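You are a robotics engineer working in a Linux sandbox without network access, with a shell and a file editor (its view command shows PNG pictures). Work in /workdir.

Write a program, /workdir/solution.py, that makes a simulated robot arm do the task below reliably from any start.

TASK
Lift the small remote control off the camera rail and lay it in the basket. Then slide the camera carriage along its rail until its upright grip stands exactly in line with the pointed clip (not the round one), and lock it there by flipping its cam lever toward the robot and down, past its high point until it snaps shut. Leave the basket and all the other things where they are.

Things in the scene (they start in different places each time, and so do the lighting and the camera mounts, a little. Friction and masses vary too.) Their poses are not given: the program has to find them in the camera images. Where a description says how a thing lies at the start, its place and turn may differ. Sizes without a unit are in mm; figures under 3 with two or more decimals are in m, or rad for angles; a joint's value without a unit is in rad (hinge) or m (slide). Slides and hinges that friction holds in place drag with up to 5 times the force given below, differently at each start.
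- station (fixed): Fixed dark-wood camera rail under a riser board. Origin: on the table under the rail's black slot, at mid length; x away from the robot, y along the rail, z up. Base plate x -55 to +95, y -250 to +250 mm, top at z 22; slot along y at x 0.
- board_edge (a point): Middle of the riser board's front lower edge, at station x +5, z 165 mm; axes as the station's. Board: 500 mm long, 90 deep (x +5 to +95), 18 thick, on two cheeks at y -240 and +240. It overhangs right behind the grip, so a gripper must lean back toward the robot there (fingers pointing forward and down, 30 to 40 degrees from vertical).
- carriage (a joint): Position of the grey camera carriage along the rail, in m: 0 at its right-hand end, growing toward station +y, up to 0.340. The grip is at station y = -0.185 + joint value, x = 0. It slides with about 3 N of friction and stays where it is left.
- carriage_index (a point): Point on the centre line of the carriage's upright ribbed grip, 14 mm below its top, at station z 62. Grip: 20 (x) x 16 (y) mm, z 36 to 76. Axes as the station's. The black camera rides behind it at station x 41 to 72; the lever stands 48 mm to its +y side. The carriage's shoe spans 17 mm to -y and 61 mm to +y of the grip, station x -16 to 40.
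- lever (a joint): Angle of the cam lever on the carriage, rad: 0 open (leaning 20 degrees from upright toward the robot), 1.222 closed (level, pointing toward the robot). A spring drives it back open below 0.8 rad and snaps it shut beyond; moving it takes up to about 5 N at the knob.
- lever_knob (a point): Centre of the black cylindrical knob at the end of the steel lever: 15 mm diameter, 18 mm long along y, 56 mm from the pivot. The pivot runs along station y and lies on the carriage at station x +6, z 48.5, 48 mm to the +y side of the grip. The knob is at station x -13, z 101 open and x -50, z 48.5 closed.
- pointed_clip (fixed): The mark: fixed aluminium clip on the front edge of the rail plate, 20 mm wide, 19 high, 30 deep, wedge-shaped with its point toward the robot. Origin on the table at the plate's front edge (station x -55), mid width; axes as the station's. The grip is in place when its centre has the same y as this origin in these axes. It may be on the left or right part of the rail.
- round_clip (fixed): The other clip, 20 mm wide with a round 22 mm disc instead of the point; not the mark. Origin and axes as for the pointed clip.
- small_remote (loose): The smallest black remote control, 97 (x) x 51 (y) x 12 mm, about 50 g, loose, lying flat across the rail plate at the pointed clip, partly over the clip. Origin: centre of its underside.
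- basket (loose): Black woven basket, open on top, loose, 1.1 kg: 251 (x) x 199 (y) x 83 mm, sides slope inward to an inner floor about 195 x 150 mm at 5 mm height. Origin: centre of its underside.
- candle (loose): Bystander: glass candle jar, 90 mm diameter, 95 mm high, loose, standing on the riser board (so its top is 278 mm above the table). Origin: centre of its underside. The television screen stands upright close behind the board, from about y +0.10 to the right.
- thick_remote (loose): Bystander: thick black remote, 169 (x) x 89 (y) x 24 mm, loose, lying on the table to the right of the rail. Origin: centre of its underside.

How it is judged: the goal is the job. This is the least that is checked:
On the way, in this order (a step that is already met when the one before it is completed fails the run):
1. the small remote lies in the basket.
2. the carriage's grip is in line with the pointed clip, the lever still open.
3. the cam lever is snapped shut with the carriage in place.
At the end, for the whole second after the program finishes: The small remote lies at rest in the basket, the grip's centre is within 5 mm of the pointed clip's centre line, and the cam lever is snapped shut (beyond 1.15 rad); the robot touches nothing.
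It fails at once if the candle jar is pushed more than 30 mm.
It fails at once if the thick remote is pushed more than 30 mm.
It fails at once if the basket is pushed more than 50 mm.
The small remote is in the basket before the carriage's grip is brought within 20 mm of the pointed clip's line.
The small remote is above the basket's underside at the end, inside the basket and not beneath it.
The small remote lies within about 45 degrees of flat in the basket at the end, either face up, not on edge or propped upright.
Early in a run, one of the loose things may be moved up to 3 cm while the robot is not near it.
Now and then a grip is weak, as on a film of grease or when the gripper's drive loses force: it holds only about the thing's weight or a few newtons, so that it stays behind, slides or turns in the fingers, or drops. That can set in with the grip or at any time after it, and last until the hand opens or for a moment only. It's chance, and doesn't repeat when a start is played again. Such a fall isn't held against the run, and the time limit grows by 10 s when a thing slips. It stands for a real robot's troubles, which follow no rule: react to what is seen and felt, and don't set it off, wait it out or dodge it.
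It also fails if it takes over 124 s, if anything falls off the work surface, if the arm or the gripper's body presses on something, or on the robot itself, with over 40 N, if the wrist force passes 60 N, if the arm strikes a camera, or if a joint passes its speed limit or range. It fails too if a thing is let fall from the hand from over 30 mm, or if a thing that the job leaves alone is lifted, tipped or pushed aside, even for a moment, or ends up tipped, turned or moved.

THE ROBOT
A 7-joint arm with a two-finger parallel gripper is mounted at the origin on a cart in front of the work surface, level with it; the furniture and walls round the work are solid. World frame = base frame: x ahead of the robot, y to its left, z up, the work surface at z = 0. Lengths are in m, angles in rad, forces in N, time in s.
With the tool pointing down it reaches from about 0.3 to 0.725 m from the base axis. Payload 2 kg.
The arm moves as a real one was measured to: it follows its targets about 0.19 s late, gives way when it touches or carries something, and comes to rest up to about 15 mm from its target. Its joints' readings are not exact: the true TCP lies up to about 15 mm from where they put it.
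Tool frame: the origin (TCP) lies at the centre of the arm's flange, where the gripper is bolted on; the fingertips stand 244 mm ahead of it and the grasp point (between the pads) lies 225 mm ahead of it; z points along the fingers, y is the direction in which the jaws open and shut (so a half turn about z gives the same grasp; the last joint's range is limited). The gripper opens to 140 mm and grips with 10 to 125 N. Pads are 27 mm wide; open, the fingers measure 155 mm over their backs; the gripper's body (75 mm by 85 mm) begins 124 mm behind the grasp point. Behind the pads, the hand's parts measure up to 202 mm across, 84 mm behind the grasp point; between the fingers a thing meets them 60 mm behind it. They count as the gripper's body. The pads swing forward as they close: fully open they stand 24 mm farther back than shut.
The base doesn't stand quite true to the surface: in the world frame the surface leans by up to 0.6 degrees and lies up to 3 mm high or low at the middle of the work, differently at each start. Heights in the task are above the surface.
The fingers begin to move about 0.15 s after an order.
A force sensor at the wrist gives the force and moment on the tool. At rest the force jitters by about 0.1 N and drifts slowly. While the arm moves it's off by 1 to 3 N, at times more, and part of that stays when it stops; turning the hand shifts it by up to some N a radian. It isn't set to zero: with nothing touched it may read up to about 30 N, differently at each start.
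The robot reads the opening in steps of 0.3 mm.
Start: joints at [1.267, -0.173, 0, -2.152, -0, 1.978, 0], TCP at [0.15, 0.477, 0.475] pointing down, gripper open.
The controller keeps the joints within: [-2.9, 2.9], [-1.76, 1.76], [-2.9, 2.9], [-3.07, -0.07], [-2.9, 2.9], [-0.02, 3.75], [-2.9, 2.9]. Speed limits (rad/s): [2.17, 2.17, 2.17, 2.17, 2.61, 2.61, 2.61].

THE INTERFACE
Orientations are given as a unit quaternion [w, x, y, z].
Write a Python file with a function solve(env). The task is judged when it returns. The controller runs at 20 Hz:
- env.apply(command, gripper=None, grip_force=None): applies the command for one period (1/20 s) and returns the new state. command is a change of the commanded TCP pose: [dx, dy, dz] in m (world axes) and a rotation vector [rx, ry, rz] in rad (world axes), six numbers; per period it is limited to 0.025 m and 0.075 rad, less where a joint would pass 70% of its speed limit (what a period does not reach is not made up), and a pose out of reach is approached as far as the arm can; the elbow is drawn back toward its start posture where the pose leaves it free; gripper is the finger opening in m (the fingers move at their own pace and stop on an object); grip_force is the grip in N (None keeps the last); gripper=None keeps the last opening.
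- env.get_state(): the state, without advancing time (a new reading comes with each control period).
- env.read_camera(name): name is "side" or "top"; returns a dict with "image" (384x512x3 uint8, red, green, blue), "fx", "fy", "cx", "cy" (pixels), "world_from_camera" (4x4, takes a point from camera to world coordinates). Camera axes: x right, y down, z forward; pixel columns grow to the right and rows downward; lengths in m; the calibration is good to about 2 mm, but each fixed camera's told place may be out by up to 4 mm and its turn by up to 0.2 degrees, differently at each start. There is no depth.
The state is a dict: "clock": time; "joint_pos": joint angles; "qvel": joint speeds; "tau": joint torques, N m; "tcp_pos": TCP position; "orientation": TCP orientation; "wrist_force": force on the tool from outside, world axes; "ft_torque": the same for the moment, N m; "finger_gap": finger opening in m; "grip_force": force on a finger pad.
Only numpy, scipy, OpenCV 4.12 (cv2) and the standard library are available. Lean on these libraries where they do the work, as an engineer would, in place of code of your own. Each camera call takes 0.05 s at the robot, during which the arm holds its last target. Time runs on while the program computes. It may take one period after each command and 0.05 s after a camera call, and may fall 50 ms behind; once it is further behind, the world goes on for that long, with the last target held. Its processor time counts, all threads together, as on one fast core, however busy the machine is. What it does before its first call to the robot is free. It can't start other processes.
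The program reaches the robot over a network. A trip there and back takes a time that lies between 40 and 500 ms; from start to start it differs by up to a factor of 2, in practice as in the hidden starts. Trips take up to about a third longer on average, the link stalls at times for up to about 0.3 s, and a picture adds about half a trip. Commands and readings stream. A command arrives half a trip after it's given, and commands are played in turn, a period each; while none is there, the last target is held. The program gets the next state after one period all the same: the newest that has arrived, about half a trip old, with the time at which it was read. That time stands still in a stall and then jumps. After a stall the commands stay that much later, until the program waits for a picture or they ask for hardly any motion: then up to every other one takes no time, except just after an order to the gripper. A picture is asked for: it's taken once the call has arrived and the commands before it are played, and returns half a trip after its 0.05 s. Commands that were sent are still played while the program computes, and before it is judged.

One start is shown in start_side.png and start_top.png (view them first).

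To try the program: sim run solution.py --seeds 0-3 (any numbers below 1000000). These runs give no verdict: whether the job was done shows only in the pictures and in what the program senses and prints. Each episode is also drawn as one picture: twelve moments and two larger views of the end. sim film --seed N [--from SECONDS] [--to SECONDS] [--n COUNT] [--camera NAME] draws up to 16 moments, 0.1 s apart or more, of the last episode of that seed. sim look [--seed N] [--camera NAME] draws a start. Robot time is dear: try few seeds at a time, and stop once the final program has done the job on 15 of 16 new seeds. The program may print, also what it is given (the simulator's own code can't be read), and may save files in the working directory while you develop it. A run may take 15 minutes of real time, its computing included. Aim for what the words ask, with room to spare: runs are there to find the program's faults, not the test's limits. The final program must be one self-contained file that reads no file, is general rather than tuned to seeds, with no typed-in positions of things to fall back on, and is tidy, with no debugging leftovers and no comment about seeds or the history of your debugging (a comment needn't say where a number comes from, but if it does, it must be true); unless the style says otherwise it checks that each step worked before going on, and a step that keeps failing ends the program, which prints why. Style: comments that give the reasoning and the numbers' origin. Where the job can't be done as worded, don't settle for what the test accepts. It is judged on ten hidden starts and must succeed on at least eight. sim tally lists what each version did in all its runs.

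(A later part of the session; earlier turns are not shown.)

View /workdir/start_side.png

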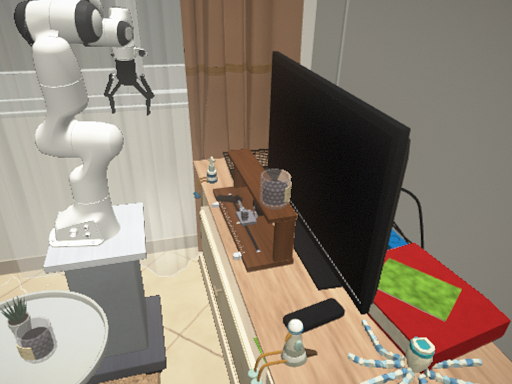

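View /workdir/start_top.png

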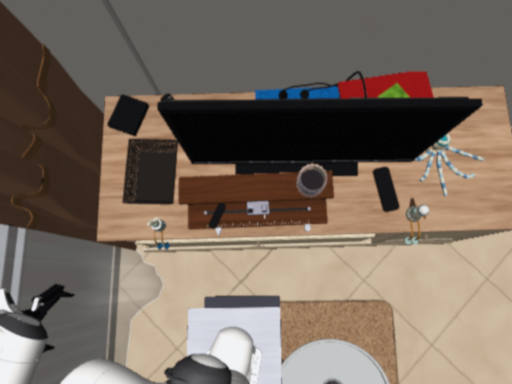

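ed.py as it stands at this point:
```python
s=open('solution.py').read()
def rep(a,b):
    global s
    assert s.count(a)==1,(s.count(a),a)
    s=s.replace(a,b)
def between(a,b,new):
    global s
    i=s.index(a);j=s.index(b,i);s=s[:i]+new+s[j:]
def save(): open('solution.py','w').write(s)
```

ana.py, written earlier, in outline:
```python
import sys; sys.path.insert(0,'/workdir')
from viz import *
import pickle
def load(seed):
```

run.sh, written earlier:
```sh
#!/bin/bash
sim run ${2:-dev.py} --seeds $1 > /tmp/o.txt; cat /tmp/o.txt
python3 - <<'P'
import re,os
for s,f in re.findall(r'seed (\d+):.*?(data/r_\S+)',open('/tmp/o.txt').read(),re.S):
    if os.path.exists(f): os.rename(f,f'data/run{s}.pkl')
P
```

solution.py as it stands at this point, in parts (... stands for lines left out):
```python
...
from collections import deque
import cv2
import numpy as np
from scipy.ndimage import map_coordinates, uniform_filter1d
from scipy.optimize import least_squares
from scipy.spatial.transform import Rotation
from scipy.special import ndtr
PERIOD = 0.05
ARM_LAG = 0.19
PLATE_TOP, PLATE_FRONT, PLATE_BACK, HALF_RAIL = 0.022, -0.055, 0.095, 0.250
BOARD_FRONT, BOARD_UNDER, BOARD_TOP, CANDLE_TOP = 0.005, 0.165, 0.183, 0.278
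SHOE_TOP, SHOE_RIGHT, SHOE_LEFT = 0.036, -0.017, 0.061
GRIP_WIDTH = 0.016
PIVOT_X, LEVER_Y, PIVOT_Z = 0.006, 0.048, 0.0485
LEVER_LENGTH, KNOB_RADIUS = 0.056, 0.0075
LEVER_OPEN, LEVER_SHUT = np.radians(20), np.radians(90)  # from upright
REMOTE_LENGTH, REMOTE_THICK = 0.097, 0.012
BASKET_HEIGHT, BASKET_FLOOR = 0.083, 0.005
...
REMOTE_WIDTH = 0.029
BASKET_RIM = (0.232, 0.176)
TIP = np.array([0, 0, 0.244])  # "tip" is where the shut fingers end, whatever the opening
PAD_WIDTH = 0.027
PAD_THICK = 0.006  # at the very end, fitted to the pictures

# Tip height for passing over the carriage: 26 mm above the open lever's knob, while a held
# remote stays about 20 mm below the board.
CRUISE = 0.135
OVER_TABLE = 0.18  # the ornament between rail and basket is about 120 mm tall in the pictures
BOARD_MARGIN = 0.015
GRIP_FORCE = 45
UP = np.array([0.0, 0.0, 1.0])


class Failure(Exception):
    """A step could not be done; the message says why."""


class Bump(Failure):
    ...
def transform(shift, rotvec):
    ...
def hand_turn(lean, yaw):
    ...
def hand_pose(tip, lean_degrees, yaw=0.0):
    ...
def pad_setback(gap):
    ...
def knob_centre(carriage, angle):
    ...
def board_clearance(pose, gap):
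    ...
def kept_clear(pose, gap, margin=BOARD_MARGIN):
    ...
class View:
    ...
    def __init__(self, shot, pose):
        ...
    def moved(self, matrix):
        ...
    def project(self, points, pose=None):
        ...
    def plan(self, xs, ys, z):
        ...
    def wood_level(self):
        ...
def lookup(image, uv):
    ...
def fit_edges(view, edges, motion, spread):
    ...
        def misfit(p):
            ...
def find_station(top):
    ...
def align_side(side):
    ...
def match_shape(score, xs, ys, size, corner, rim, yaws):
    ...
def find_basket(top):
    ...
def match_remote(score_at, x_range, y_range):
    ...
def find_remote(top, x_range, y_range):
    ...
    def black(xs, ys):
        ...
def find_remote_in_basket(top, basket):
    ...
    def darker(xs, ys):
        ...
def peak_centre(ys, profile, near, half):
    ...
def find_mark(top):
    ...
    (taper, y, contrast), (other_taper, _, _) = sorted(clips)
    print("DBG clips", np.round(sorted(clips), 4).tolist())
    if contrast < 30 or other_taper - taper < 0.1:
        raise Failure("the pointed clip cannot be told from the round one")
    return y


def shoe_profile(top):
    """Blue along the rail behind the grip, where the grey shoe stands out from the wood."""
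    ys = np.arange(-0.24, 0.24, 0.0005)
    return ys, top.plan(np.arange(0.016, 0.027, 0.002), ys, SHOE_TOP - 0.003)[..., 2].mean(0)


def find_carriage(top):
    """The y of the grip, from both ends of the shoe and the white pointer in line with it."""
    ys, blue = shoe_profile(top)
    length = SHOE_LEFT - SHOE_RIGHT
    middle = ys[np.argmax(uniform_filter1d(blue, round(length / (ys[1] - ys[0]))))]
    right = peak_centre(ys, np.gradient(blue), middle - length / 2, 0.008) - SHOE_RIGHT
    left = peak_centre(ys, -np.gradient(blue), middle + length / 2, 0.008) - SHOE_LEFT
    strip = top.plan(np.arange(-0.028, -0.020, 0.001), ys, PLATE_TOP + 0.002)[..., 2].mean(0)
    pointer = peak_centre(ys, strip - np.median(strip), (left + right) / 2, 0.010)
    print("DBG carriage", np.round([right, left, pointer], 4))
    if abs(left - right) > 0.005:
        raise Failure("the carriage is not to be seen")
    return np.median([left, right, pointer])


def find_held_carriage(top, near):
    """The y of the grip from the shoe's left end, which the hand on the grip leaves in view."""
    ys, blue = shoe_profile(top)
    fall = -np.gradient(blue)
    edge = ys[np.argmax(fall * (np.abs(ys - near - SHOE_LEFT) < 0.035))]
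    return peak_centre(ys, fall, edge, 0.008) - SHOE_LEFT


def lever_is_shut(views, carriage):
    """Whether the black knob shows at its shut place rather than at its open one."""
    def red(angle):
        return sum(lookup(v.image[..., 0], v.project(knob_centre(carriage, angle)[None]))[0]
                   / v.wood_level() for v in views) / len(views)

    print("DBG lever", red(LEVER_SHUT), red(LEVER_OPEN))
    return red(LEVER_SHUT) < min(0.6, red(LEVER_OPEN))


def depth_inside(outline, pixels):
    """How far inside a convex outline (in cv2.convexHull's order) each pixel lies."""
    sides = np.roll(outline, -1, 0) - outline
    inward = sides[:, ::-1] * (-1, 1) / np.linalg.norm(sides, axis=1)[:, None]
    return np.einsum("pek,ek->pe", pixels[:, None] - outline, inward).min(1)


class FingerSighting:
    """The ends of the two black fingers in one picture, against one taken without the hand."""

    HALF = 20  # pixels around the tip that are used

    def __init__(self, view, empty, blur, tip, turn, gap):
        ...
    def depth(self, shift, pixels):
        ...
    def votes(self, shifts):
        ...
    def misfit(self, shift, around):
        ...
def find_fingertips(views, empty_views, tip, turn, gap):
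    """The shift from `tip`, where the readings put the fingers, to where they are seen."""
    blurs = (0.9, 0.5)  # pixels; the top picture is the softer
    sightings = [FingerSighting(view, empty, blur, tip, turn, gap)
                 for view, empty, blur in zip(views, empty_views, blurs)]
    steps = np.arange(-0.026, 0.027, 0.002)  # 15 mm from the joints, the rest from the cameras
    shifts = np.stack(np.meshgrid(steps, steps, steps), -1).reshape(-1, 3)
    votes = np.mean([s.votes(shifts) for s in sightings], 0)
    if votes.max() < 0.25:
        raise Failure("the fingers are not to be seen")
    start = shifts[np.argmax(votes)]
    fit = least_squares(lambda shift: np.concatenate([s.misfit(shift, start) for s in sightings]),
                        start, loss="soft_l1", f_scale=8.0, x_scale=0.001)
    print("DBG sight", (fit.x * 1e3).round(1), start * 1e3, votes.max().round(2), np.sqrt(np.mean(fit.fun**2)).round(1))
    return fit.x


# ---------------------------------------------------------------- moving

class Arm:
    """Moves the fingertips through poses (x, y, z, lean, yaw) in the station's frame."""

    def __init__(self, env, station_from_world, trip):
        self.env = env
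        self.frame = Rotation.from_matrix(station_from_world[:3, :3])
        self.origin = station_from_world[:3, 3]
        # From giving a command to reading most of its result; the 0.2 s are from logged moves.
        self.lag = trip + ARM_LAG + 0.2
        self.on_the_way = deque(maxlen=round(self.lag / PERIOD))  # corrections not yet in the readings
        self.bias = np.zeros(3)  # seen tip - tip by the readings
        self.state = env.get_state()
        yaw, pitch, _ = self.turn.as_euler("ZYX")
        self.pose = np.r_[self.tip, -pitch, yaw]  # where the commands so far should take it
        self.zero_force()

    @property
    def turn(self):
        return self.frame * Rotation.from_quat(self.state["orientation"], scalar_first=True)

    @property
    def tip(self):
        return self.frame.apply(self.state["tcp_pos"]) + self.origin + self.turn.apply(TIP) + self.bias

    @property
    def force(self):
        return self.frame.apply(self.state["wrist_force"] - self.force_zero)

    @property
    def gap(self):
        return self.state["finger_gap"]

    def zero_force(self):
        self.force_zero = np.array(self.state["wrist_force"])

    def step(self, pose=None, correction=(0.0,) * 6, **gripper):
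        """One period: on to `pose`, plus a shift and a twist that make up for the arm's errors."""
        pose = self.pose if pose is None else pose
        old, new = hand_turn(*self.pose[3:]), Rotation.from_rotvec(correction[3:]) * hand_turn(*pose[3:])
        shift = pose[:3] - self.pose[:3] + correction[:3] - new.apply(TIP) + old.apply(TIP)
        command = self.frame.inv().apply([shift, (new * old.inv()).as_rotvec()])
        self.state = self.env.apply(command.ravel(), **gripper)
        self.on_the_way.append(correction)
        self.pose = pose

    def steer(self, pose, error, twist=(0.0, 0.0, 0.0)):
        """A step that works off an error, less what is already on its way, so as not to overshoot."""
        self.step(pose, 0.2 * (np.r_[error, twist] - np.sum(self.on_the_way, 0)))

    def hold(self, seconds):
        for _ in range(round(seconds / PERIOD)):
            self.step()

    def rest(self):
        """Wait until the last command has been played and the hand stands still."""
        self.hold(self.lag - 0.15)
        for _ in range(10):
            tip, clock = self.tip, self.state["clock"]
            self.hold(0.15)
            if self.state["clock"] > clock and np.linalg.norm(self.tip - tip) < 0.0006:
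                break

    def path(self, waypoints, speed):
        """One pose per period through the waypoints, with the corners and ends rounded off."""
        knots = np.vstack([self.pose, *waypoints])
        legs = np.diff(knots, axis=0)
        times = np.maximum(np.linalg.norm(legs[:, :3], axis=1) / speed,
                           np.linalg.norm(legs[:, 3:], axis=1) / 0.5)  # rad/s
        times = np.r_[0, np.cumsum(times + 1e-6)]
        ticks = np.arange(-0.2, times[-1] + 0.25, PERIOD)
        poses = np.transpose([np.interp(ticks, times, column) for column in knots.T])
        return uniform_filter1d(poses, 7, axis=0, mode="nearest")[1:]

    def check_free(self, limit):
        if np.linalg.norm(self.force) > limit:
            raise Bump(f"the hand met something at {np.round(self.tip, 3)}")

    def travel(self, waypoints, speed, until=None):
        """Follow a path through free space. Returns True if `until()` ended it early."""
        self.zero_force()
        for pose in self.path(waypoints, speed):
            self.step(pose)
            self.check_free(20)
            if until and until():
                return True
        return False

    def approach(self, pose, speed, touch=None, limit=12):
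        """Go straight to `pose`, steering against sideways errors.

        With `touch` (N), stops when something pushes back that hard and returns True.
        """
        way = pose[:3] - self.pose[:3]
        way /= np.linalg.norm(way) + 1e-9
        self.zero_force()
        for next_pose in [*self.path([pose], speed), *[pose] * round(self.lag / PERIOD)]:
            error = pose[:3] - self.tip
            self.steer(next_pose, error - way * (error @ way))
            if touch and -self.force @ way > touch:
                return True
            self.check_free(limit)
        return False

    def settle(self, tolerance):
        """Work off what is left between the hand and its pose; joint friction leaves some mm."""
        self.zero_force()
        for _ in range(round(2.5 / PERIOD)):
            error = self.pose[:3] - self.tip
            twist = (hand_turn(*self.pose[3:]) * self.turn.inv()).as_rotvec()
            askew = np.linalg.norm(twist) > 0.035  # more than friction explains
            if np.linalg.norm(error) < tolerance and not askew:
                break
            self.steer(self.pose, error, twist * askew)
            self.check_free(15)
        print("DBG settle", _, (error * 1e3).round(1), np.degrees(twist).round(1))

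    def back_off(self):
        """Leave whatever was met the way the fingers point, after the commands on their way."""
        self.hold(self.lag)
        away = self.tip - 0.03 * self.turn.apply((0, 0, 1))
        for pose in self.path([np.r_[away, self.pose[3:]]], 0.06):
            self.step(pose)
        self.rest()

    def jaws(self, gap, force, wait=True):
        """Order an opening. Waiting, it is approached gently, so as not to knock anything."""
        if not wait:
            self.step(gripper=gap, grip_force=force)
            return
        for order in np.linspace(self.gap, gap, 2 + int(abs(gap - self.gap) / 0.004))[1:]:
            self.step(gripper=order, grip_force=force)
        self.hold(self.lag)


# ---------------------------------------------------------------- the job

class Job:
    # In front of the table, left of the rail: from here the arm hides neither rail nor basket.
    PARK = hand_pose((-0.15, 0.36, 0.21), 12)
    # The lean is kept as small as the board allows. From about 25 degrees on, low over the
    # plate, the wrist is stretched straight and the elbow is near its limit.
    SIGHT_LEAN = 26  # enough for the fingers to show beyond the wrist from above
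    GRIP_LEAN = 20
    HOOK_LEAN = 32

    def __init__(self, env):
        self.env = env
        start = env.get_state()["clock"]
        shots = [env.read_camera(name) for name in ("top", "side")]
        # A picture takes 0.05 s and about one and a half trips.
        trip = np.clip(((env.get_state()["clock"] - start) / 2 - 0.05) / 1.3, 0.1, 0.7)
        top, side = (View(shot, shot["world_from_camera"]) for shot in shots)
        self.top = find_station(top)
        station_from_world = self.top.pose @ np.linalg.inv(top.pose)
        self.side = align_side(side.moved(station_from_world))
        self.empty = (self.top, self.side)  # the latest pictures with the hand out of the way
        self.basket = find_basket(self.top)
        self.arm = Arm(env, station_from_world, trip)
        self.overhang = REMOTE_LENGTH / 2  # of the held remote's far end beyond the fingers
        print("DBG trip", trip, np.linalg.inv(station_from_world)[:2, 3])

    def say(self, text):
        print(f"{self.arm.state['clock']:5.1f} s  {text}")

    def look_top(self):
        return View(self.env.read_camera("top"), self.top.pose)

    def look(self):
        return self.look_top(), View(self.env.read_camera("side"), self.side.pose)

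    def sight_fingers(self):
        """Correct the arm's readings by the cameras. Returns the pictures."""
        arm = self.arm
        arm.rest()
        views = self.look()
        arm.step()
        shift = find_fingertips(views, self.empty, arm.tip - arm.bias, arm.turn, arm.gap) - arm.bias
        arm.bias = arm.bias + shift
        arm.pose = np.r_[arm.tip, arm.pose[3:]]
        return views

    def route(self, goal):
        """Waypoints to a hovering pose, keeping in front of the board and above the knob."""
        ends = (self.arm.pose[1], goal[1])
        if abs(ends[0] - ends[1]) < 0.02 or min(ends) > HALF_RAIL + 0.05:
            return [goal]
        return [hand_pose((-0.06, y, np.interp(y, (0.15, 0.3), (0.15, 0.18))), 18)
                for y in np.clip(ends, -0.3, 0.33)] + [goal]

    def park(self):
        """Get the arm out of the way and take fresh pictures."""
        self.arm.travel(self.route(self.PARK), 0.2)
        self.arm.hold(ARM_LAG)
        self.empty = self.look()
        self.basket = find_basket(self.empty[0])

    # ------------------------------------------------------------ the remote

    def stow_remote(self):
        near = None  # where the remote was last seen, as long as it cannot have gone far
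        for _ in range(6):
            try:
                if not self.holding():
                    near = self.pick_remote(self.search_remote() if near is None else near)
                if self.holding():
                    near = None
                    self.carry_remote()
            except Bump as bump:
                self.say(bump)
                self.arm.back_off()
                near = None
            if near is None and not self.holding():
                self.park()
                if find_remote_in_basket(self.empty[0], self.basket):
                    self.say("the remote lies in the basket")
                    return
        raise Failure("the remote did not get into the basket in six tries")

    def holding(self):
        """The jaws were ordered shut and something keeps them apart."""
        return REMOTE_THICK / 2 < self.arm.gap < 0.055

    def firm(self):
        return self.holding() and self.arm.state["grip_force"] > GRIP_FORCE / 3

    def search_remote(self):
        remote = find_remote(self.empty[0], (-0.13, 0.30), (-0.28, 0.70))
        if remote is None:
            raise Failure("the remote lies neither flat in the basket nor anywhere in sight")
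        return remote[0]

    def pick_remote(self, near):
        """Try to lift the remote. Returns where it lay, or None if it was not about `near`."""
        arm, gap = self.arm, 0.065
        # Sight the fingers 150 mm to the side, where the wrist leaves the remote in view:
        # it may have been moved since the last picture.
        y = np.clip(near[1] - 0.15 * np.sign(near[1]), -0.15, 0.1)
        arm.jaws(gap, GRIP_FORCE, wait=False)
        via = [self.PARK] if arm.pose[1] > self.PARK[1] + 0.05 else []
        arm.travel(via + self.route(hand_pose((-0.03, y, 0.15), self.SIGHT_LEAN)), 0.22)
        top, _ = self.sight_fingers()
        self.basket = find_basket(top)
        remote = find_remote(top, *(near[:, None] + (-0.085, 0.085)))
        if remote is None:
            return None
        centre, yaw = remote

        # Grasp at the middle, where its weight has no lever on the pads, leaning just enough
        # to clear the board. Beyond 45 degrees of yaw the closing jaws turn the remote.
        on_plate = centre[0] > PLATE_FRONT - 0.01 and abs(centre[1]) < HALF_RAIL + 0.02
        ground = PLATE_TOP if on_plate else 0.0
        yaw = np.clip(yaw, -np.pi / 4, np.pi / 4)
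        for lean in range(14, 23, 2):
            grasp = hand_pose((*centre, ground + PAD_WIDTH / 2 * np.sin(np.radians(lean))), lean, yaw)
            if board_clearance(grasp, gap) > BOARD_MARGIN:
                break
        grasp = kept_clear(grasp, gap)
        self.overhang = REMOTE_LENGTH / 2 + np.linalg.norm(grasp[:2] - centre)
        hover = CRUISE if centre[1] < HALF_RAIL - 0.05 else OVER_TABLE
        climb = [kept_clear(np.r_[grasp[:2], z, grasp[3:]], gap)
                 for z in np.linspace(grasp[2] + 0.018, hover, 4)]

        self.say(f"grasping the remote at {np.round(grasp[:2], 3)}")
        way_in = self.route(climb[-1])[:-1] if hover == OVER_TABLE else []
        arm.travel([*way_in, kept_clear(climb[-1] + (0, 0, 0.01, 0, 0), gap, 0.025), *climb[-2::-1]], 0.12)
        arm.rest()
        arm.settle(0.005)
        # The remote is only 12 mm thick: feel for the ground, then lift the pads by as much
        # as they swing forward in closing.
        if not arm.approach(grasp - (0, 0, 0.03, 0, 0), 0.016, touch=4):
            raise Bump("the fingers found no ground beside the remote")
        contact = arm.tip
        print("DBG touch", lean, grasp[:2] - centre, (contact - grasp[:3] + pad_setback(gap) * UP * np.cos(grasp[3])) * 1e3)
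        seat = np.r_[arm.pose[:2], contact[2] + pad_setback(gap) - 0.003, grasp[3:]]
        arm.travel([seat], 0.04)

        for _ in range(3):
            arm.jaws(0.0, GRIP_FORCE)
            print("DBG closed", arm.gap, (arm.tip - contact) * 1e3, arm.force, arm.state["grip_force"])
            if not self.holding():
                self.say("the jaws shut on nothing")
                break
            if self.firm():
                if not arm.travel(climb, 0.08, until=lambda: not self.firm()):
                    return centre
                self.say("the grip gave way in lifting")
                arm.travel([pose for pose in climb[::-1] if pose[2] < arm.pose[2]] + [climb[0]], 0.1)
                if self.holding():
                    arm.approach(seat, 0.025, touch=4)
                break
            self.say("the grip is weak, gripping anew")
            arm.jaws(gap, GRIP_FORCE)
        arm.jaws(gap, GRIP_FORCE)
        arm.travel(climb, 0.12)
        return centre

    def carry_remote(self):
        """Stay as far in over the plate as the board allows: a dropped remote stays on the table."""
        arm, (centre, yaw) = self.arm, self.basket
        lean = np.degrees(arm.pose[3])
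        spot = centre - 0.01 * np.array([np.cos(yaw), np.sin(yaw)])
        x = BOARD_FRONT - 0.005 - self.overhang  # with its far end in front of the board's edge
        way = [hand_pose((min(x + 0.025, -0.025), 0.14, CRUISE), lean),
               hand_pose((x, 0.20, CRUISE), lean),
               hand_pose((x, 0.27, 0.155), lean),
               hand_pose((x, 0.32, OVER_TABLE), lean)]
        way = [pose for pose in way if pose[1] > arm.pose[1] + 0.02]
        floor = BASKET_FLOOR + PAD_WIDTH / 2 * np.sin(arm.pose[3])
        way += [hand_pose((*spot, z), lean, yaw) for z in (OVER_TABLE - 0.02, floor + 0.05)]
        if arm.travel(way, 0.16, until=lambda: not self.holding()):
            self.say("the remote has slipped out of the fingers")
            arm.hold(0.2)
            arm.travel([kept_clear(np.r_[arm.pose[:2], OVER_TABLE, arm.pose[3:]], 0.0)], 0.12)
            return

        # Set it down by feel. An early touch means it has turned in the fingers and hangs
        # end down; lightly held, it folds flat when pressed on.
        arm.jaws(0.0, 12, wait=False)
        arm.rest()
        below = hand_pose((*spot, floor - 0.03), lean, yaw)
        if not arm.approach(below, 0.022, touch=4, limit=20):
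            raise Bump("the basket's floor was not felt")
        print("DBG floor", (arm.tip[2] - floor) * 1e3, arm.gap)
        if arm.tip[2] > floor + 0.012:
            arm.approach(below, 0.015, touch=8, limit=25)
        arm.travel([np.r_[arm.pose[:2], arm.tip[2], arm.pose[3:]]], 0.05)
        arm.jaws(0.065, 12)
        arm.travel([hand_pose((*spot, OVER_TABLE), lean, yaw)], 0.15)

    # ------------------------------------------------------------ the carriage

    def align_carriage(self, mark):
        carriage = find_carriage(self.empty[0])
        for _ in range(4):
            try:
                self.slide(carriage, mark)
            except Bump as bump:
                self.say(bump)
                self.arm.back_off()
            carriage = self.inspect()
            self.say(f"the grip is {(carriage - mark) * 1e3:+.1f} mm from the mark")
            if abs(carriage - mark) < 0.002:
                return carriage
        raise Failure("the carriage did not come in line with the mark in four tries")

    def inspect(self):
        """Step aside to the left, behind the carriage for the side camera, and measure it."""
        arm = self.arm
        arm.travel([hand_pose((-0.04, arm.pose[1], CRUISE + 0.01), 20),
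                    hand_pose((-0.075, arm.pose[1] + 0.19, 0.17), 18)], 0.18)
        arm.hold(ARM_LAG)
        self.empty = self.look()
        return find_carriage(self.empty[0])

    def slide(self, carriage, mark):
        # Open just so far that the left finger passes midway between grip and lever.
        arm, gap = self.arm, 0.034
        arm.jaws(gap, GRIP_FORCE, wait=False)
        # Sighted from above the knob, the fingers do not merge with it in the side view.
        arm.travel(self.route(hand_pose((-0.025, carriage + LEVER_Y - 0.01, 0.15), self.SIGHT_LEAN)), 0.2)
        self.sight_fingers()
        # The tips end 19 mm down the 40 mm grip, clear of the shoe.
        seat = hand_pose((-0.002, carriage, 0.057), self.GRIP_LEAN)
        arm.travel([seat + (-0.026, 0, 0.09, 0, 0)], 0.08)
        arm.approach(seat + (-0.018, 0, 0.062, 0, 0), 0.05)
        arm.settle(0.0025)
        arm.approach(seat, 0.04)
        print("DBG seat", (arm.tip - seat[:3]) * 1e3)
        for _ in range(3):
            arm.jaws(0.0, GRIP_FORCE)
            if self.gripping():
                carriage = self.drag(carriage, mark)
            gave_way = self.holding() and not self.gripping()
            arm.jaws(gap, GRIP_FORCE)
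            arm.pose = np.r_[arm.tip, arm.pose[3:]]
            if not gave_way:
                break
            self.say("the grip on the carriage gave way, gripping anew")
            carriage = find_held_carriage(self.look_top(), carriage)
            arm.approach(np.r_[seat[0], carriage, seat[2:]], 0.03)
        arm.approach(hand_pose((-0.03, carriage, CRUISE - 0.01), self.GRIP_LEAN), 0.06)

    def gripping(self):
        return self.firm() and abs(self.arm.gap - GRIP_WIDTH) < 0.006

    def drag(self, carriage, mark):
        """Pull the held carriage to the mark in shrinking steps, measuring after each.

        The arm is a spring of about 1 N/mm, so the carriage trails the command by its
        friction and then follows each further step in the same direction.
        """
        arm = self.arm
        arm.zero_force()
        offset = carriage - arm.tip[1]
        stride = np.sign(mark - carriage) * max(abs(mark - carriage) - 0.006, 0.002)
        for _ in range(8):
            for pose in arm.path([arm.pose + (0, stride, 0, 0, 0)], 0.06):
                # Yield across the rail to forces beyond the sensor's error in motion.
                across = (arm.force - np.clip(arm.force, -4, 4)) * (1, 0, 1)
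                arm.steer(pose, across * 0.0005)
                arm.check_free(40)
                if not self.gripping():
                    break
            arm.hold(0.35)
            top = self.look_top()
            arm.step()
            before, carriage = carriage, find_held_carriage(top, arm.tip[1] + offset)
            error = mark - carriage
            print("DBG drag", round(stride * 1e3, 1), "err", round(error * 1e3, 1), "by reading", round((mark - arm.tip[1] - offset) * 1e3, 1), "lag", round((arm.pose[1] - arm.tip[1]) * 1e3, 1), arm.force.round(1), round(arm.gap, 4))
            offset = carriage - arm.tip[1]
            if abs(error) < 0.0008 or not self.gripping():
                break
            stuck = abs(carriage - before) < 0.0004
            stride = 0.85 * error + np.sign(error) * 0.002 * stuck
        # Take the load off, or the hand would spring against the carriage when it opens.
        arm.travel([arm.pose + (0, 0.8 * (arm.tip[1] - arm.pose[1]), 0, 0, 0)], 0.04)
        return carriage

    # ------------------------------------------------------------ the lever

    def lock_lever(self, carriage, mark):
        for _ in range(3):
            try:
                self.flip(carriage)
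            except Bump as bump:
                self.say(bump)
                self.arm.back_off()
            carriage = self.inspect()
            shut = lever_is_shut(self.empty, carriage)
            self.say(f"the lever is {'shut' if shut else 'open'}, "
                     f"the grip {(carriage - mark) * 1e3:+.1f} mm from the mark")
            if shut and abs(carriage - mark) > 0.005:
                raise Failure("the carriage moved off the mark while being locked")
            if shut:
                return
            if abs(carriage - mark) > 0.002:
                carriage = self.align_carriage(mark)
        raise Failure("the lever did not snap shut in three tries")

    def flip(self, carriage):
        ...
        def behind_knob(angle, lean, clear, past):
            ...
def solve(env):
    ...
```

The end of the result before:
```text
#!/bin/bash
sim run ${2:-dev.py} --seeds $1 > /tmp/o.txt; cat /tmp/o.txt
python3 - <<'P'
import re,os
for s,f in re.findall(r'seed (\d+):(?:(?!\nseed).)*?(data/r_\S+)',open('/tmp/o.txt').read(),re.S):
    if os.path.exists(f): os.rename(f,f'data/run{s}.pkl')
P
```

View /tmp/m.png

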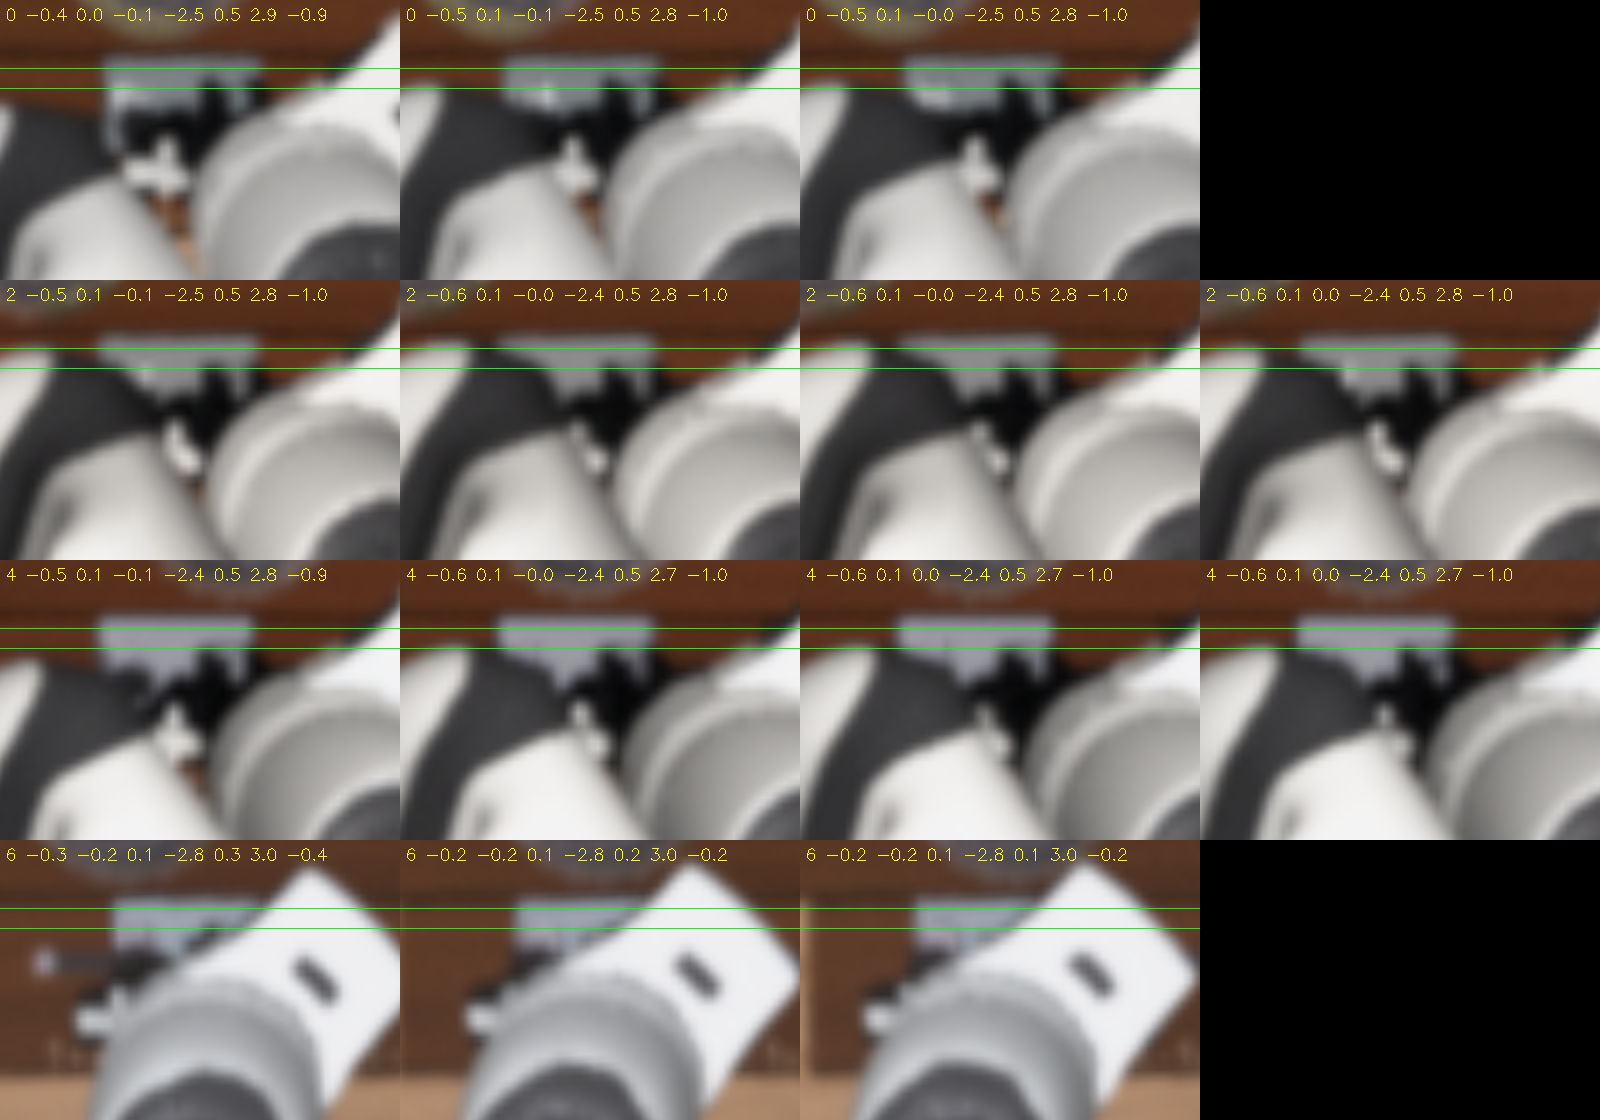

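```bash
cd /workdir; python3 - <<'E'
from ed import *
between("def shoe_profile(","def lever_is_shut",'''def shoe_profile(top):
    """Red and blue along the rail behind the grip, where the grey shoe stands out from the wood."""
    ys = np.arange(-0.24, 0.24, 0.0005)
    red, _, blue = top.plan(np.arange(0.020, 0.027, 0.002), ys, SHOE_TOP - 0.003).mean(0).T
    return ys, red, blue


def find_carriage(top):
    """The y of the grip, from both ends of the shoe and the white pointer in line with it."""
    ys, _, blue = shoe_profile(top)
    length = SHOE_LEFT - SHOE_RIGHT
    middle = ys[np.argmax(uniform_filter1d(blue, round(length / (ys[1] - ys[0]))))]
    right = peak_centre(ys, np.gradient(blue), middle - length / 2, 0.008) - SHOE_RIGHT
    left = peak_centre(ys, -np.gradient(blue), middle + length / 2, 0.008) - SHOE_LEFT
    strip = top.plan(np.arange(-0.028, -0.020, 0.001), ys, PLATE_TOP + 0.002)[..., 2].mean(0)
    pointer = peak_centre(ys, strip - np.median(strip), (left + right) / 2, 0.010)
    print("DBG carriage", np.round([right, left, pointer], 4))
    if abs(left - right) > 0.005:
        raise Failure("the carriage is not to be seen")
    return np.median([left, right, pointer])


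def find_held_carriage(top, empty_top, near, within):
    """The y of the grip while the hand is on it, or `near` if the arm hides both ends of the shoe.

    An end counts only if there is bare wood on one side of it and shoe on the other.
    """
    ys, red, blue = shoe_profile(top)
    _, empty_red, empty_blue = shoe_profile(empty_top)
    wood_red, wood_blue = np.median(empty_red), np.median(empty_blue)
    shoe = np.percentile(empty_blue, 92) - wood_blue  # the shoe is a sixth of the profile
    found = []
    for end, outward in ((SHOE_RIGHT, -1), (SHOE_LEFT, 1)):
        drop = -outward * np.gradient(blue)
        edge = ys[np.argmax(drop * (np.abs(ys - near - end) < within))]
        edge = peak_centre(ys, drop, edge, 0.008)
        beside = edge + outward * np.array([0.009, 0.013])
        bare = (np.all(np.abs(np.interp(beside, ys, red) / wood_red - 1) < 0.22)
                and np.all(np.interp(beside, ys, blue) < wood_blue + 0.15 * shoe))
        grey = (np.interp(edge - outward * 0.006, ys, blue) - wood_blue) / shoe
        if bare and 0.7 < grey < 1.2:
            found.append(edge - end)
    print("DBG held", np.round((np.array(found) - near) * 1e3, 1))
    return np.mean(found) if found else near


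''')
rep("find_held_carriage(self.look_top(), carriage)","find_held_carriage(self.look_top(), self.empty[0], carriage, 0.04)")
between("    def drag(","    # ------------------------------------------------------------ the lever",'''    def drag(self, carriage, mark):
        """Pull the held carriage to the mark in shrinking strides, measuring after each.

        The arm is a soft spring: the carriage trails the command by as much as its friction
        stretches that spring (8 to 35 mm in logged runs), then follows each further stride.
        """
        arm = self.arm
        arm.zero_force()
        stuck = False
        for _ in range(8):
            error, offset = mark - carriage, carriage - arm.tip[1]
            if abs(error) < 0.001 or not self.gripping():
                break
            way = np.sign(error)
            slack = max(0.0, 0.75 * self.stretch - way * (arm.pose[1] - arm.tip[1]))
            stride = max(0.9 * abs(error), abs(error) - 0.006) + slack + 0.002 * stuck
            for pose in arm.path([arm.pose + (0, way * stride, 0, 0, 0)], 0.06):
                # Yield across the rail to forces beyond the sensor's error in motion.
                across = (arm.force - np.clip(arm.force, -4, 4)) * (1, 0, 1)
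                arm.steer(pose, across * 0.0005)
                arm.check_free(30)
                if not self.gripping():
                    break
            arm.hold(0.35)
            top = self.look_top()
            arm.step()
            before, carriage = carriage, find_held_carriage(top, self.empty[0], arm.tip[1] + offset, 0.008)
            print("DBG drag", round(stride * 1e3, 1), "err", round((mark - carriage) * 1e3, 1), "lag", round((arm.pose[1] - arm.tip[1]) * 1e3, 1), arm.force.round(1), round(arm.gap, 4))
            stuck = abs(carriage - before) < 0.0003
            if abs(carriage - before) > 0.02 and self.gripping():
                self.stretch = abs(arm.pose[1] - arm.tip[1])
        # Take the load off, or the hand would spring against the carriage when it opens.
        arm.travel([arm.pose + (0, 0.8 * (arm.tip[1] - arm.pose[1]), 0, 0, 0)], 0.05)
        return carriage

''')
rep("beyond the fingers\n","beyond the fingers\n        self.stretch = 0.0  # how far the arm gives way before the carriage slides\n")
s2=None
rep('''            if abs(carriage - mark) < 0.002:
                return carriage''','''            if abs(carriage - mark) < IN_LINE:
                return carriage''')
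rep("if abs(carriage - mark) > 0.002:","if abs(carriage - mark) > IN_LINE:")
rep("GRIP_FORCE = 45\n","GRIP_FORCE = 45\nIN_LINE = 0.0025  # half of the 5 mm allowed; the rest is for the camera's error\n")
rep("range(14, 23, 2)","range(16, 23, 2)")
save()
E
cat > /tmp/t.py <<'E'
import sys; sys.path.insert(0,'/workdir')
from ana import *
for seed,off in ((0,4),(2,7),(4,8),(5,3),(6,4)):
    L,I,top,side,W=load(seed);print(seed)
    for n,c,k in I:
        s=L[min(k,len(L)-1)][2]
        if n=='top' and .011<s['finger_gap']<.018:
            y=tip(s,W)[0][1]+off*1e-3;find_held_carriage(View(c,top.pose),top,y,.008)
E
python3 /tmp/t.py | tr '\n' ' '; ./run.sh 1,3 | cut -c1-170
```

```text
0 DBG held [4.7 3.4] DBG held [5.7 3.7] DBG held [5.8 3.2] 2 DBG held [2.] DBG held [3.4] DBG held [3.1] DBG held [2.6] DBG held [2.8] DBG held [2.8] DBG held [2.8] DBG held [3.] DBG held [3.2] DBG held [2.8] DBG held [3.] DBG held [3.] DBG held [3.] DBG held [3.2] DBG held [3.4] DBG held [2.] 4 DBG held [3.  1.9] DBG held [3.1 2.3] DBG held [3.1 2.4] DBG held [3.2 2.7] DBG held [2.6 3.3] DBG held [2.9 2.9] 5 DBG held [-1.] DBG held [-1.8] DBG held [-1.5] 6 DBG held [-1.2] DBG held [-2.8] DBG held [-2.2] seed 1: ran (119.07 s, 0.05 s of it while the program computed)
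  peaks (forces smoothed over 0.04 s; joint_speed as a share of its limit): {'wrist_N': 14.55, 'joint_speed': 0.32}
  printed:
    DBG trip 0.2660384615384615 [ 0.48581467 -0.08018088]
    DBG remote [-0.013 -0.183] -28 0.73
    DBG sight [-7.8  9.5 -3.8] [-10.  10.  -2.] 0.69 6.5
    DBG remote [-0.013 -0.183] -28 0.73
      8.2 s  grasping the remote at [-0.022 -0.178]
    DBG settle 13 [ 1.2 -3.9  1. ] [-0.6 -0.3  0.1]
    DBG touch 22 [-0.00858076  0.00465897] [-3.81034621  2.04051103  1.75033527]
    DBG closed 0.02686 [ 3.50639586 -4.34883608  3.58100953] [ 1.85304124 -2.09254406 -5.26106424] 44.918228812997185
    DBG floor -2.3220768383689396 0.02686
    DBG in basket [0.145 0.377] 13 0.81
     34.4 s  the remote lies in the basket
    DBG clips [[0.5903, -0.1796, 95.8911], [0.9516, 0.1269, 94.4631]]
    DBG carriage [-0.0169 -0.0172 -0.0169]
    DBG sight [-8.5  8.1 -3.2] [-10.  10.  -4.] 0.69 7.0
    DBG settle 13 [ 2.3 -0.3  0.9] [-0.1 -0.6  0. ]
    DBG seat [0.63117917 1.21790374 0.58729391]
    DBG held [3.8]
    DBG drag 158.5 err -39.7 lag -29.8 [-2.6 13.   3.7] 0.0136
    DBG held [0.3]
    DBG drag 35.7 err -4.5 lag -30.0 [-2.9 12.4  3.4] 0.0136
    DBG held [-0.5]
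    DBG drag 4.1 err -1.1 lag -31.2 [-2.8 13.1  2.9] 0.0136
    DBG held [0.4]
    DBG drag 1.0 err -1.1 lag -31.8 [-2.8 13.3  3.2] 0.0136
    DBG held [-0.1]
    DBG drag 3.0 err 2.3 lag -31.5 [-2.7 13.2  3.4] 0.0136
    DBG held [-1.6]
    DBG drag 56.1 err 2.3 lag 23.0 [-2.8 -5.2  0.7] 0.0136
    DBG held [-0.1 -1.8]
    DBG drag 4.1 err 3.1 lag 27.0 [-3.1 -7.4  0.5] 0.0136
    DBG held [ 0.7 -0.9]
    DBG drag 2.8 err 3.1 lag 29.7 [-2.9 -8.5  0.1] 0.0136
    DBG carriage [-0.1824 -0.1834 -0.1827]
     69.6 s  the grip is -3.1 mm from the mark
    DBG sight [-4.7 12.1 -3.8] [-6. 12. -2.] 0.74 10.7
    DBG settle 10 [ 2.2 -0.6 -1.1] [-0.4 -0.8 -0.1]
    DBG seat [-0.34089764 -0.37943438  1.10064388]
    DBG held [-0.  -1.6]
    DBG drag 25.1 err 3.2 lag 24.6 [-0.9 -7.8  0.5] 0.0136
    DBG held [ 0.6 -0.8]
    DBG drag 4.9 err 3.2 lag 29.4 [-0.6 -9.5  0.2] 0.0136
    DBG held [ 0.7 -0.8]
    DBG drag 4.9 err 3.1 lag 34.2 [ -0.1 -10.6  -0.6] 0.0136
    DBG held [ 0.6 -0.7]
    DBG drag 4.8 err 3.1 lag 38.9 [ -0.1 -12.6  -1. ] 0.0136
    DBG held [ 0.3 -0.5]
    DBG drag 4.7 err 2.8 lag 43.2 [ -0.1 -14.3  -1.4] 0.0136
    DBG held [0.3 0.1]
    DBG drag 4.5 err -2.2 lag 42.9 [ -0.  -13.9  -1.3] 0.0136
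    DBG held [2.2]
    DBG drag 67.5 err -2.4 lag -22.5 [0.5 8.9 1.6] 0.0136
    DBG held [0.3]
    DBG drag 4.2 err -1.1 lag -25.1 [-0.1  9.7  2. ] 0.0136
    DBG carriage [-0.1789 -0.1798 -0.179 ]
    100.1 s  the grip is +0.6 mm from the mark
    DBG sight [-4.2 12.2 -3.6] [-6. 12. -2.] 0.75 6.2
    DBG settle 18 [-1.8 -0.4 -0.8] [-0.6 -0.4 -0.3]
    DBG hooked [0.52291773 0.86859755 0.41110944] [0.18437459 0.22296015 0.02731638]
    DBG pulled 0 [5.66661587 5.01000924 1.48200259] [ 0.14185127 -0.1212109   0.13669301]
    DBG carriage [-0.1789 -0.1798 -0.179 ]
    DBG lever 0.31423694 1.3257651
    116.6 s  the lever is shut, the grip +0.5 mm from the mark
    116.6 s  done
    data/r_1799217144.793.pkl
seed 3: ran (86.74 s, 0.05 s of it while the program computed)
  peaks (forces smoothed over 0.04 s; joint_speed as a share of its limit): {'wrist_N': 14.2, 'joint_speed': 0.34}
  printed:
    DBG trip 0.3045 [ 0.48721297 -0.1501    ]
    DBG remote [-0.016 -0.173] -24 0.79
    DBG sight [-4.   2.8 -4. ] [-6.  2. -2.] 0.75 9.8
    DBG remote [-0.014 -0.174] -24 0.74
      8.8 s  grasping the remote at [-0.016 -0.173]
    DBG settle 13 [ 0.7 -4.5  1.8] [-0.8 -0.2  0.1]
    DBG touch 22 [-0.0015816   0.00072078] [-3.46389399  1.24919379 -2.94398367]
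    DBG closed 0.02686 [ 3.82772951 -3.9474464   3.75283087] [ 2.37829166 -1.05832487 -3.78756279] 44.55597372524437
    DBG floor -2.1885473621242983 0.02686
    DBG in basket [0.144 0.433] 16 0.79
     36.2 s  the remote lies in the basket
    DBG clips [[0.6027, -0.1764, 94.0973], [0.9039, 0.1278, 96.2765]]
    DBG carriage [-0.0284 -0.0287 -0.0285]
    DBG sight [-4.9  1.3 -2.4] [-6.  2. -2.] 0.74 9.7
    DBG settle 14 [ 2.3 -0.4  0.7] [-0.2 -0.6  0. ]
    DBG seat [1.39687662 2.01426137 0.58610838]
    DBG held [3.6]
    DBG drag 143.3 err -37.7 lag -28.1 [-2.3 11.3  3. ] 0.0136
    DBG held [-0.7]
    DBG drag 33.9 err -4.0 lag -29.1 [-3.2 11.   3.5] 0.0136
    DBG held []
    DBG drag 3.6 err -1.0 lag -29.7 [-2.9 11.3  3.3] 0.0136
    DBG held [-1.4]
    DBG drag 0.9 err 1.3 lag -29.7 [-3.  11.4  3.4] 0.0136
    DBG held [-0.7]
    DBG drag 52.7 err 0.5 lag 21.5 [-2.  -5.3  1.2] 0.0136
    DBG carriage [-0.1774 -0.1766 -0.1766]
     67.1 s  the grip is -0.2 mm from the mark
    DBG sight [-0.6  4.7 -3. ] [-2.  4. -2.] 0.76 10.1
    DBG settle 17 [-1.7 -0.5 -0.9] [-0.6 -0.4 -0.4]
    DBG hooked [-0.10563543 -0.4836862   0.15973434] [ 0.17961982 -0.61780429  0.23587488]
    DBG pulled 0 [6.32281304 4.86675939 1.58413937] [-0.01258055  0.68584987  0.0613891 ]
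    DBG carriage [-0.1774 -0.1764 -0.1766]
    DBG lever 0.38909215 1.2792826
     83.9 s  the lever is shut, the grip -0.2 mm from the mark
     83.9 s  done
    data/r_1799217105.562.pkl
seed 1 drawn, picture: /workdir/pics/film_30_1.png
seed 3 drawn, picture: /workdir/pics/film_30_3.png
2 run
```

```bash
cd /workdir; python3 - <<'E'
from ed import *
between("    def drag(","    # ------------------------------------------------------------ the lever",'''    def drag(self, carriage, mark):
        """Pull the held carriage to the mark. Returns where it is then.

        The arm is a soft spring: the carriage trails the command by as much as its friction
        stretches that spring (8 to 35 mm in logged runs) and so comes in from one side.
        """
        arm = self.arm
        arm.zero_force()
        offset = carriage - arm.tip[1]  # drifts by some mm along the rail

        def error():
            return mark - offset - arm.tip[1]

        def pull(pose, along=0.0):
            # Yield across the rail to forces beyond the sensor's error in motion.
            across = (arm.force - np.clip(arm.force, -4, 4)) * 0.0005
            arm.steer(pose, (across[0], along, across[2]))
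            arm.check_free(30)

        for _ in range(2):  # two strides by the readings, stopping short by more than that drift
            if abs(error()) > 0.012 and self.gripping():
                for pose in arm.path([arm.pose + (0, error() - 0.007 * np.sign(error()), 0, 0, 0)], 0.07):
                    pull(pose)
                    if not self.gripping():
                        break
                arm.hold(arm.lag)

        seen = []
        for _ in range(4):  # then look, creep, and look again
            if not self.gripping():
                break
            top = self.look_top()
            arm.step()
            seen.append(find_held_carriage(top, self.empty[0], arm.tip[1] + offset, 0.010) - arm.tip[1])
            offset = np.mean(seen[-2:])
            print("DBG drag err", round(error() * 1e3, 1), "lag", round((arm.pose[1] - arm.tip[1]) * 1e3, 1), arm.force.round(1), arm.state["clock"])
            if abs(error()) < 0.0013:
                break
            for _ in range(round(5.0 / PERIOD)):
                if abs(error()) < 0.0007 or not self.gripping():
                    break
                pull(arm.pose, np.clip(error(), -0.012, 0.012))
            arm.hold(0.2)

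        # Take the load off, or the hand would spring against the carriage when it opens.
        carriage = arm.tip[1] + offset
        arm.travel([arm.pose + (0, 0.8 * (arm.tip[1] - arm.pose[1]), 0, 0, 0)], 0.05)
        return carriage

''')
rep("        self.stretch = 0.0  # how far the arm gives way before the carriage slides\n","")
save()
E
./run.sh 1,7,8,9 | grep -v -e settle -e 'DBG remote' -e trip| cut -c1-170
```

```text
seed 1: ran (83.43 s, 0.11 s of it while the program computed)
  peaks (forces smoothed over 0.04 s; joint_speed as a share of its limit): {'wrist_N': 14.9, 'joint_speed': 0.32}
  printed:
    DBG sight [-7.9  9.5 -3.7] [-10.  10.  -2.] 0.69 6.5
      8.3 s  grasping the remote at [-0.022 -0.178]
    DBG touch 22 [-0.00858076  0.00465897] [-3.79992063  2.02269796  1.76920199]
    DBG closed 0.029703999999999998 [ 3.62210492 -4.31369627  3.64871732] [ 1.67052305 -1.99003417 -5.08589379] 4.476402617292479
     17.1 s  the grip is weak, gripping anew
    DBG closed 0.02686 [ 4.37385234 -4.76688795  4.26280631] [ 2.05009387 -1.9260272  -4.62697163] 45.07223420912851
    DBG floor -1.5252225464420215 0.02686
    DBG in basket [0.146 0.378] 13 0.81
     36.8 s  the remote lies in the basket
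    DBG clips [[0.5913, -0.1796, 95.4755], [0.9529, 0.1269, 94.6755]]
    DBG carriage [-0.0169 -0.0173 -0.0169]
    DBG sight [-8.5  8.2 -3.3] [-10.  10.  -4.] 0.69 7.4
    DBG seat [0.9388327  1.73106101 0.54304949]
    DBG held [4.1]
    DBG drag err -11.2 lag -29.8 [-1.9 12.8  2.9] 55.6333
    DBG held [0.]
    DBG drag err 0.1 lag -18.5 [-1.7 13.   3.1] 58.7167
    DBG carriage [-0.1804 -0.1807 -0.1813]
     64.5 s  the grip is -1.1 mm from the mark
    DBG sight [-4.1 12.5 -4. ] [-6. 12. -2.] 0.77 6.5
    DBG hooked [0.45236279 0.62855266 0.51228829] [-0.29199224 -0.29926978 -0.16685518]
    DBG pulled 0 [5.78470353 5.01439256 1.61513428] [ 0.10948192  0.06382915 -0.78622924]
    DBG carriage [-0.1805 -0.1808 -0.1813]
    DBG lever 0.30656677 1.3110281
     80.9 s  the lever is shut, the grip -1.2 mm from the mark
     80.9 s  done
    data/r_1799217303.868.pkl
seed 7: ran (79.9 s, 0.11 s of it while the program computed)
  peaks (forces smoothed over 0.04 s; joint_speed as a share of its limit): {'wrist_N': 14.16, 'joint_speed': 0.29}
  printed:
    DBG sight [-5.9  3.5 -5.7] [-8.  2. -4.] 0.7 7.0
      8.1 s  grasping the remote at [-0.019 -0.166]
    DBG touch 16 [0. 0.] [-0.49913032 -0.41786414 -2.00009937]
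    DBG closed 0.02686 [ 3.86179455 -3.59816384  3.71593136] [ 3.58357408 -2.6374276  -4.70526922] 44.82279427268138
    DBG floor 1.681417672915195 0.02686
    DBG in basket [0.067 0.44 ] -3 0.82
     34.4 s  the remote lies in the basket
    DBG clips [[0.6124, -0.1659, 92.2667], [0.9103, 0.1412, 92.3991]]
    DBG carriage [-0.037  -0.0365 -0.0377]
    DBG sight [-6.4  4.  -5.2] [-8.  4. -4.] 0.7 10.6
    DBG seat [0.73255518 1.18118173 0.32804352]
    DBG held [2.9]
    DBG drag err -9.7 lag -28.8 [-1.7 11.6  3.3] 51.95
    DBG held [0.4]
    DBG drag err -0.6 lag -19.5 [-2.5 12.   2.8] 55.275
    DBG carriage [-0.1655 -0.1658 -0.1659]
     61.1 s  the grip is +0.1 mm from the mark
    DBG sight [-3.4  6.6 -5.7] [-6.  6. -4.] 0.76 7.5
    DBG hooked [0.48633499 2.32514062 0.95832768] [-0.97616251  0.01606864  1.0748552 ]
    DBG pulled 0 [6.75790123 2.37016383 2.1866384 ] [ 0.56974943  0.07565503 -0.56487889]
    DBG carriage [-0.1655 -0.1657 -0.1659]
    DBG lever 0.36810023 1.2438791
     77.7 s  the lever is shut, the grip +0.3 mm from the mark
     77.7 s  done
    data/r_1799217298.519.pkl
seed 8: ran (75.44 s, 0.07 s of it while the program computed)
  peaks (forces smoothed over 0.04 s; joint_speed as a share of its limit): {'wrist_N': 19.72, 'joint_speed': 0.3}
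  printed:
    DBG sight [-4.6  2.4 -6.7] [-6.  2. -6.] 0.69 7.3
      8.2 s  grasping the remote at [-0.024  0.131]
    DBG touch 20 [0. 0.] [-1.07245242  0.05857353 -2.81341827]
    DBG closed 0.02686 [5.19257458 2.40425063 3.40901776] [ 6.37759441 -1.06860593 -8.33204761] 44.392332023348615
    DBG floor -5.303252319226904 0.02686
    DBG in basket [0.117 0.399] -8 0.81
     32.0 s  the remote lies in the basket
    DBG clips [[0.6197, 0.1267, 97.6396], [0.9484, -0.1662, 97.3233]]
    DBG carriage [-0.0399 -0.0397 -0.0399]
    DBG sight [-5.9  1.4 -4.6] [-8.  2. -4.] 0.73 9.2
    DBG seat [1.32772375 2.02767348 0.70562632]
    DBG held [-3.6]
    DBG drag err 8.8 lag 31.4 [ -1.4 -11.8   2. ] 49.8583
    DBG held [-0.6]
    DBG drag err 0.1 lag 22.4 [  2.2 -12.   -2.9] 51.9833
    DBG carriage [0.1263 0.1263 0.126 ]
     57.8 s  the grip is -0.4 mm from the mark
    DBG sight [-6.5 -3.4 -3.4] [-10.  -4.  -2.] 0.69 9.9
    DBG hooked [-0.44065876 -0.44934375  0.95712431] [-0.37333188  0.13236717 -0.15702297]
    DBG pulled 0 [5.19752725 0.29746684 3.22080743] [0.20348182 0.19996846 0.42284623]
    DBG carriage [0.1263 0.1262 0.126 ]
    DBG lever 0.46558228 1.364362
     73.3 s  the lever is shut, the grip -0.4 mm from the mark
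     73.3 s  done
    data/r_1799217288.372.pkl
seed 9: ran (77.62 s, 0.05 s of it while the program computed)
  peaks (forces smoothed over 0.04 s; joint_speed as a share of its limit): {'wrist_N': 15.46, 'joint_speed': 0.34}
  printed:
    DBG sight [ 0.2  5.2 -6. ] [-2.08166817e-14  6.00000000e+00 -6.00000000e+00] 0.65 9.7
      7.9 s  grasping the remote at [-0.013  0.15 ]
    DBG touch 22 [-0.00032333  0.00013725] [-3.04588771  2.17190238 -2.64708402]
    DBG closed 0.02686 [5.65459364 2.40636954 3.053755  ] [ 2.86025769  0.57911408 -4.60686034] 44.27601632129569
    DBG floor -6.239569140988137 0.02686
    DBG in basket [0.152 0.466] 13 0.82
     32.7 s  the remote lies in the basket
    DBG clips [[0.6044, 0.1422, 84.3625], [0.9695, -0.1678, 86.9383]]
    DBG carriage [-0.0573 -0.0563 -0.0573]
    DBG sight [ 0.3  5.6 -5. ] [-2.08166817e-14  6.00000000e+00 -6.00000000e+00] 0.74 6.8
    DBG seat [ 0.15509195 -0.60890122  0.25698342]
    DBG held [-2.7]
    DBG drag err 9.0 lag 20.5 [-1.7 -7.2  2. ] 51.1167
    DBG held [-1.2]
    DBG drag err 1.0 lag 11.9 [-0.2 -7.4  0.1] 53.6
    DBG carriage [0.1403 0.1406 0.1411]
     59.3 s  the grip is -1.6 mm from the mark
    DBG sight [-2.5  0.5 -3.5] [-4.00000000e+00 -2.08166817e-14 -2.00000000e+00] 0.74 11.4
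    DBG hooked [-0.34619819 -0.39929552  0.83415296] [-0.44987998 -0.26230426 -0.41059065]
    DBG pulled 0 [ 4.62048135 -0.16874642  2.75983756] [0.32325456 0.35118965 0.26866745]
    DBG carriage [0.1404 0.1409 0.141 ]
    DBG lever 0.428056 1.8803034
     75.3 s  the lever is shut, the grip -1.3 mm from the mark
     75.3 s  done
    data/r_1799217291.605.pkl
seed 1 drawn, picture: /workdir/pics/film_34_1.png
seed 7 drawn, picture: /workdir/pics/film_34_7.png
seed 8 drawn, picture: /workdir/pics/film_34_8.png
seed 9 drawn, picture: /workdir/pics/film_34_9.png
4 run
```

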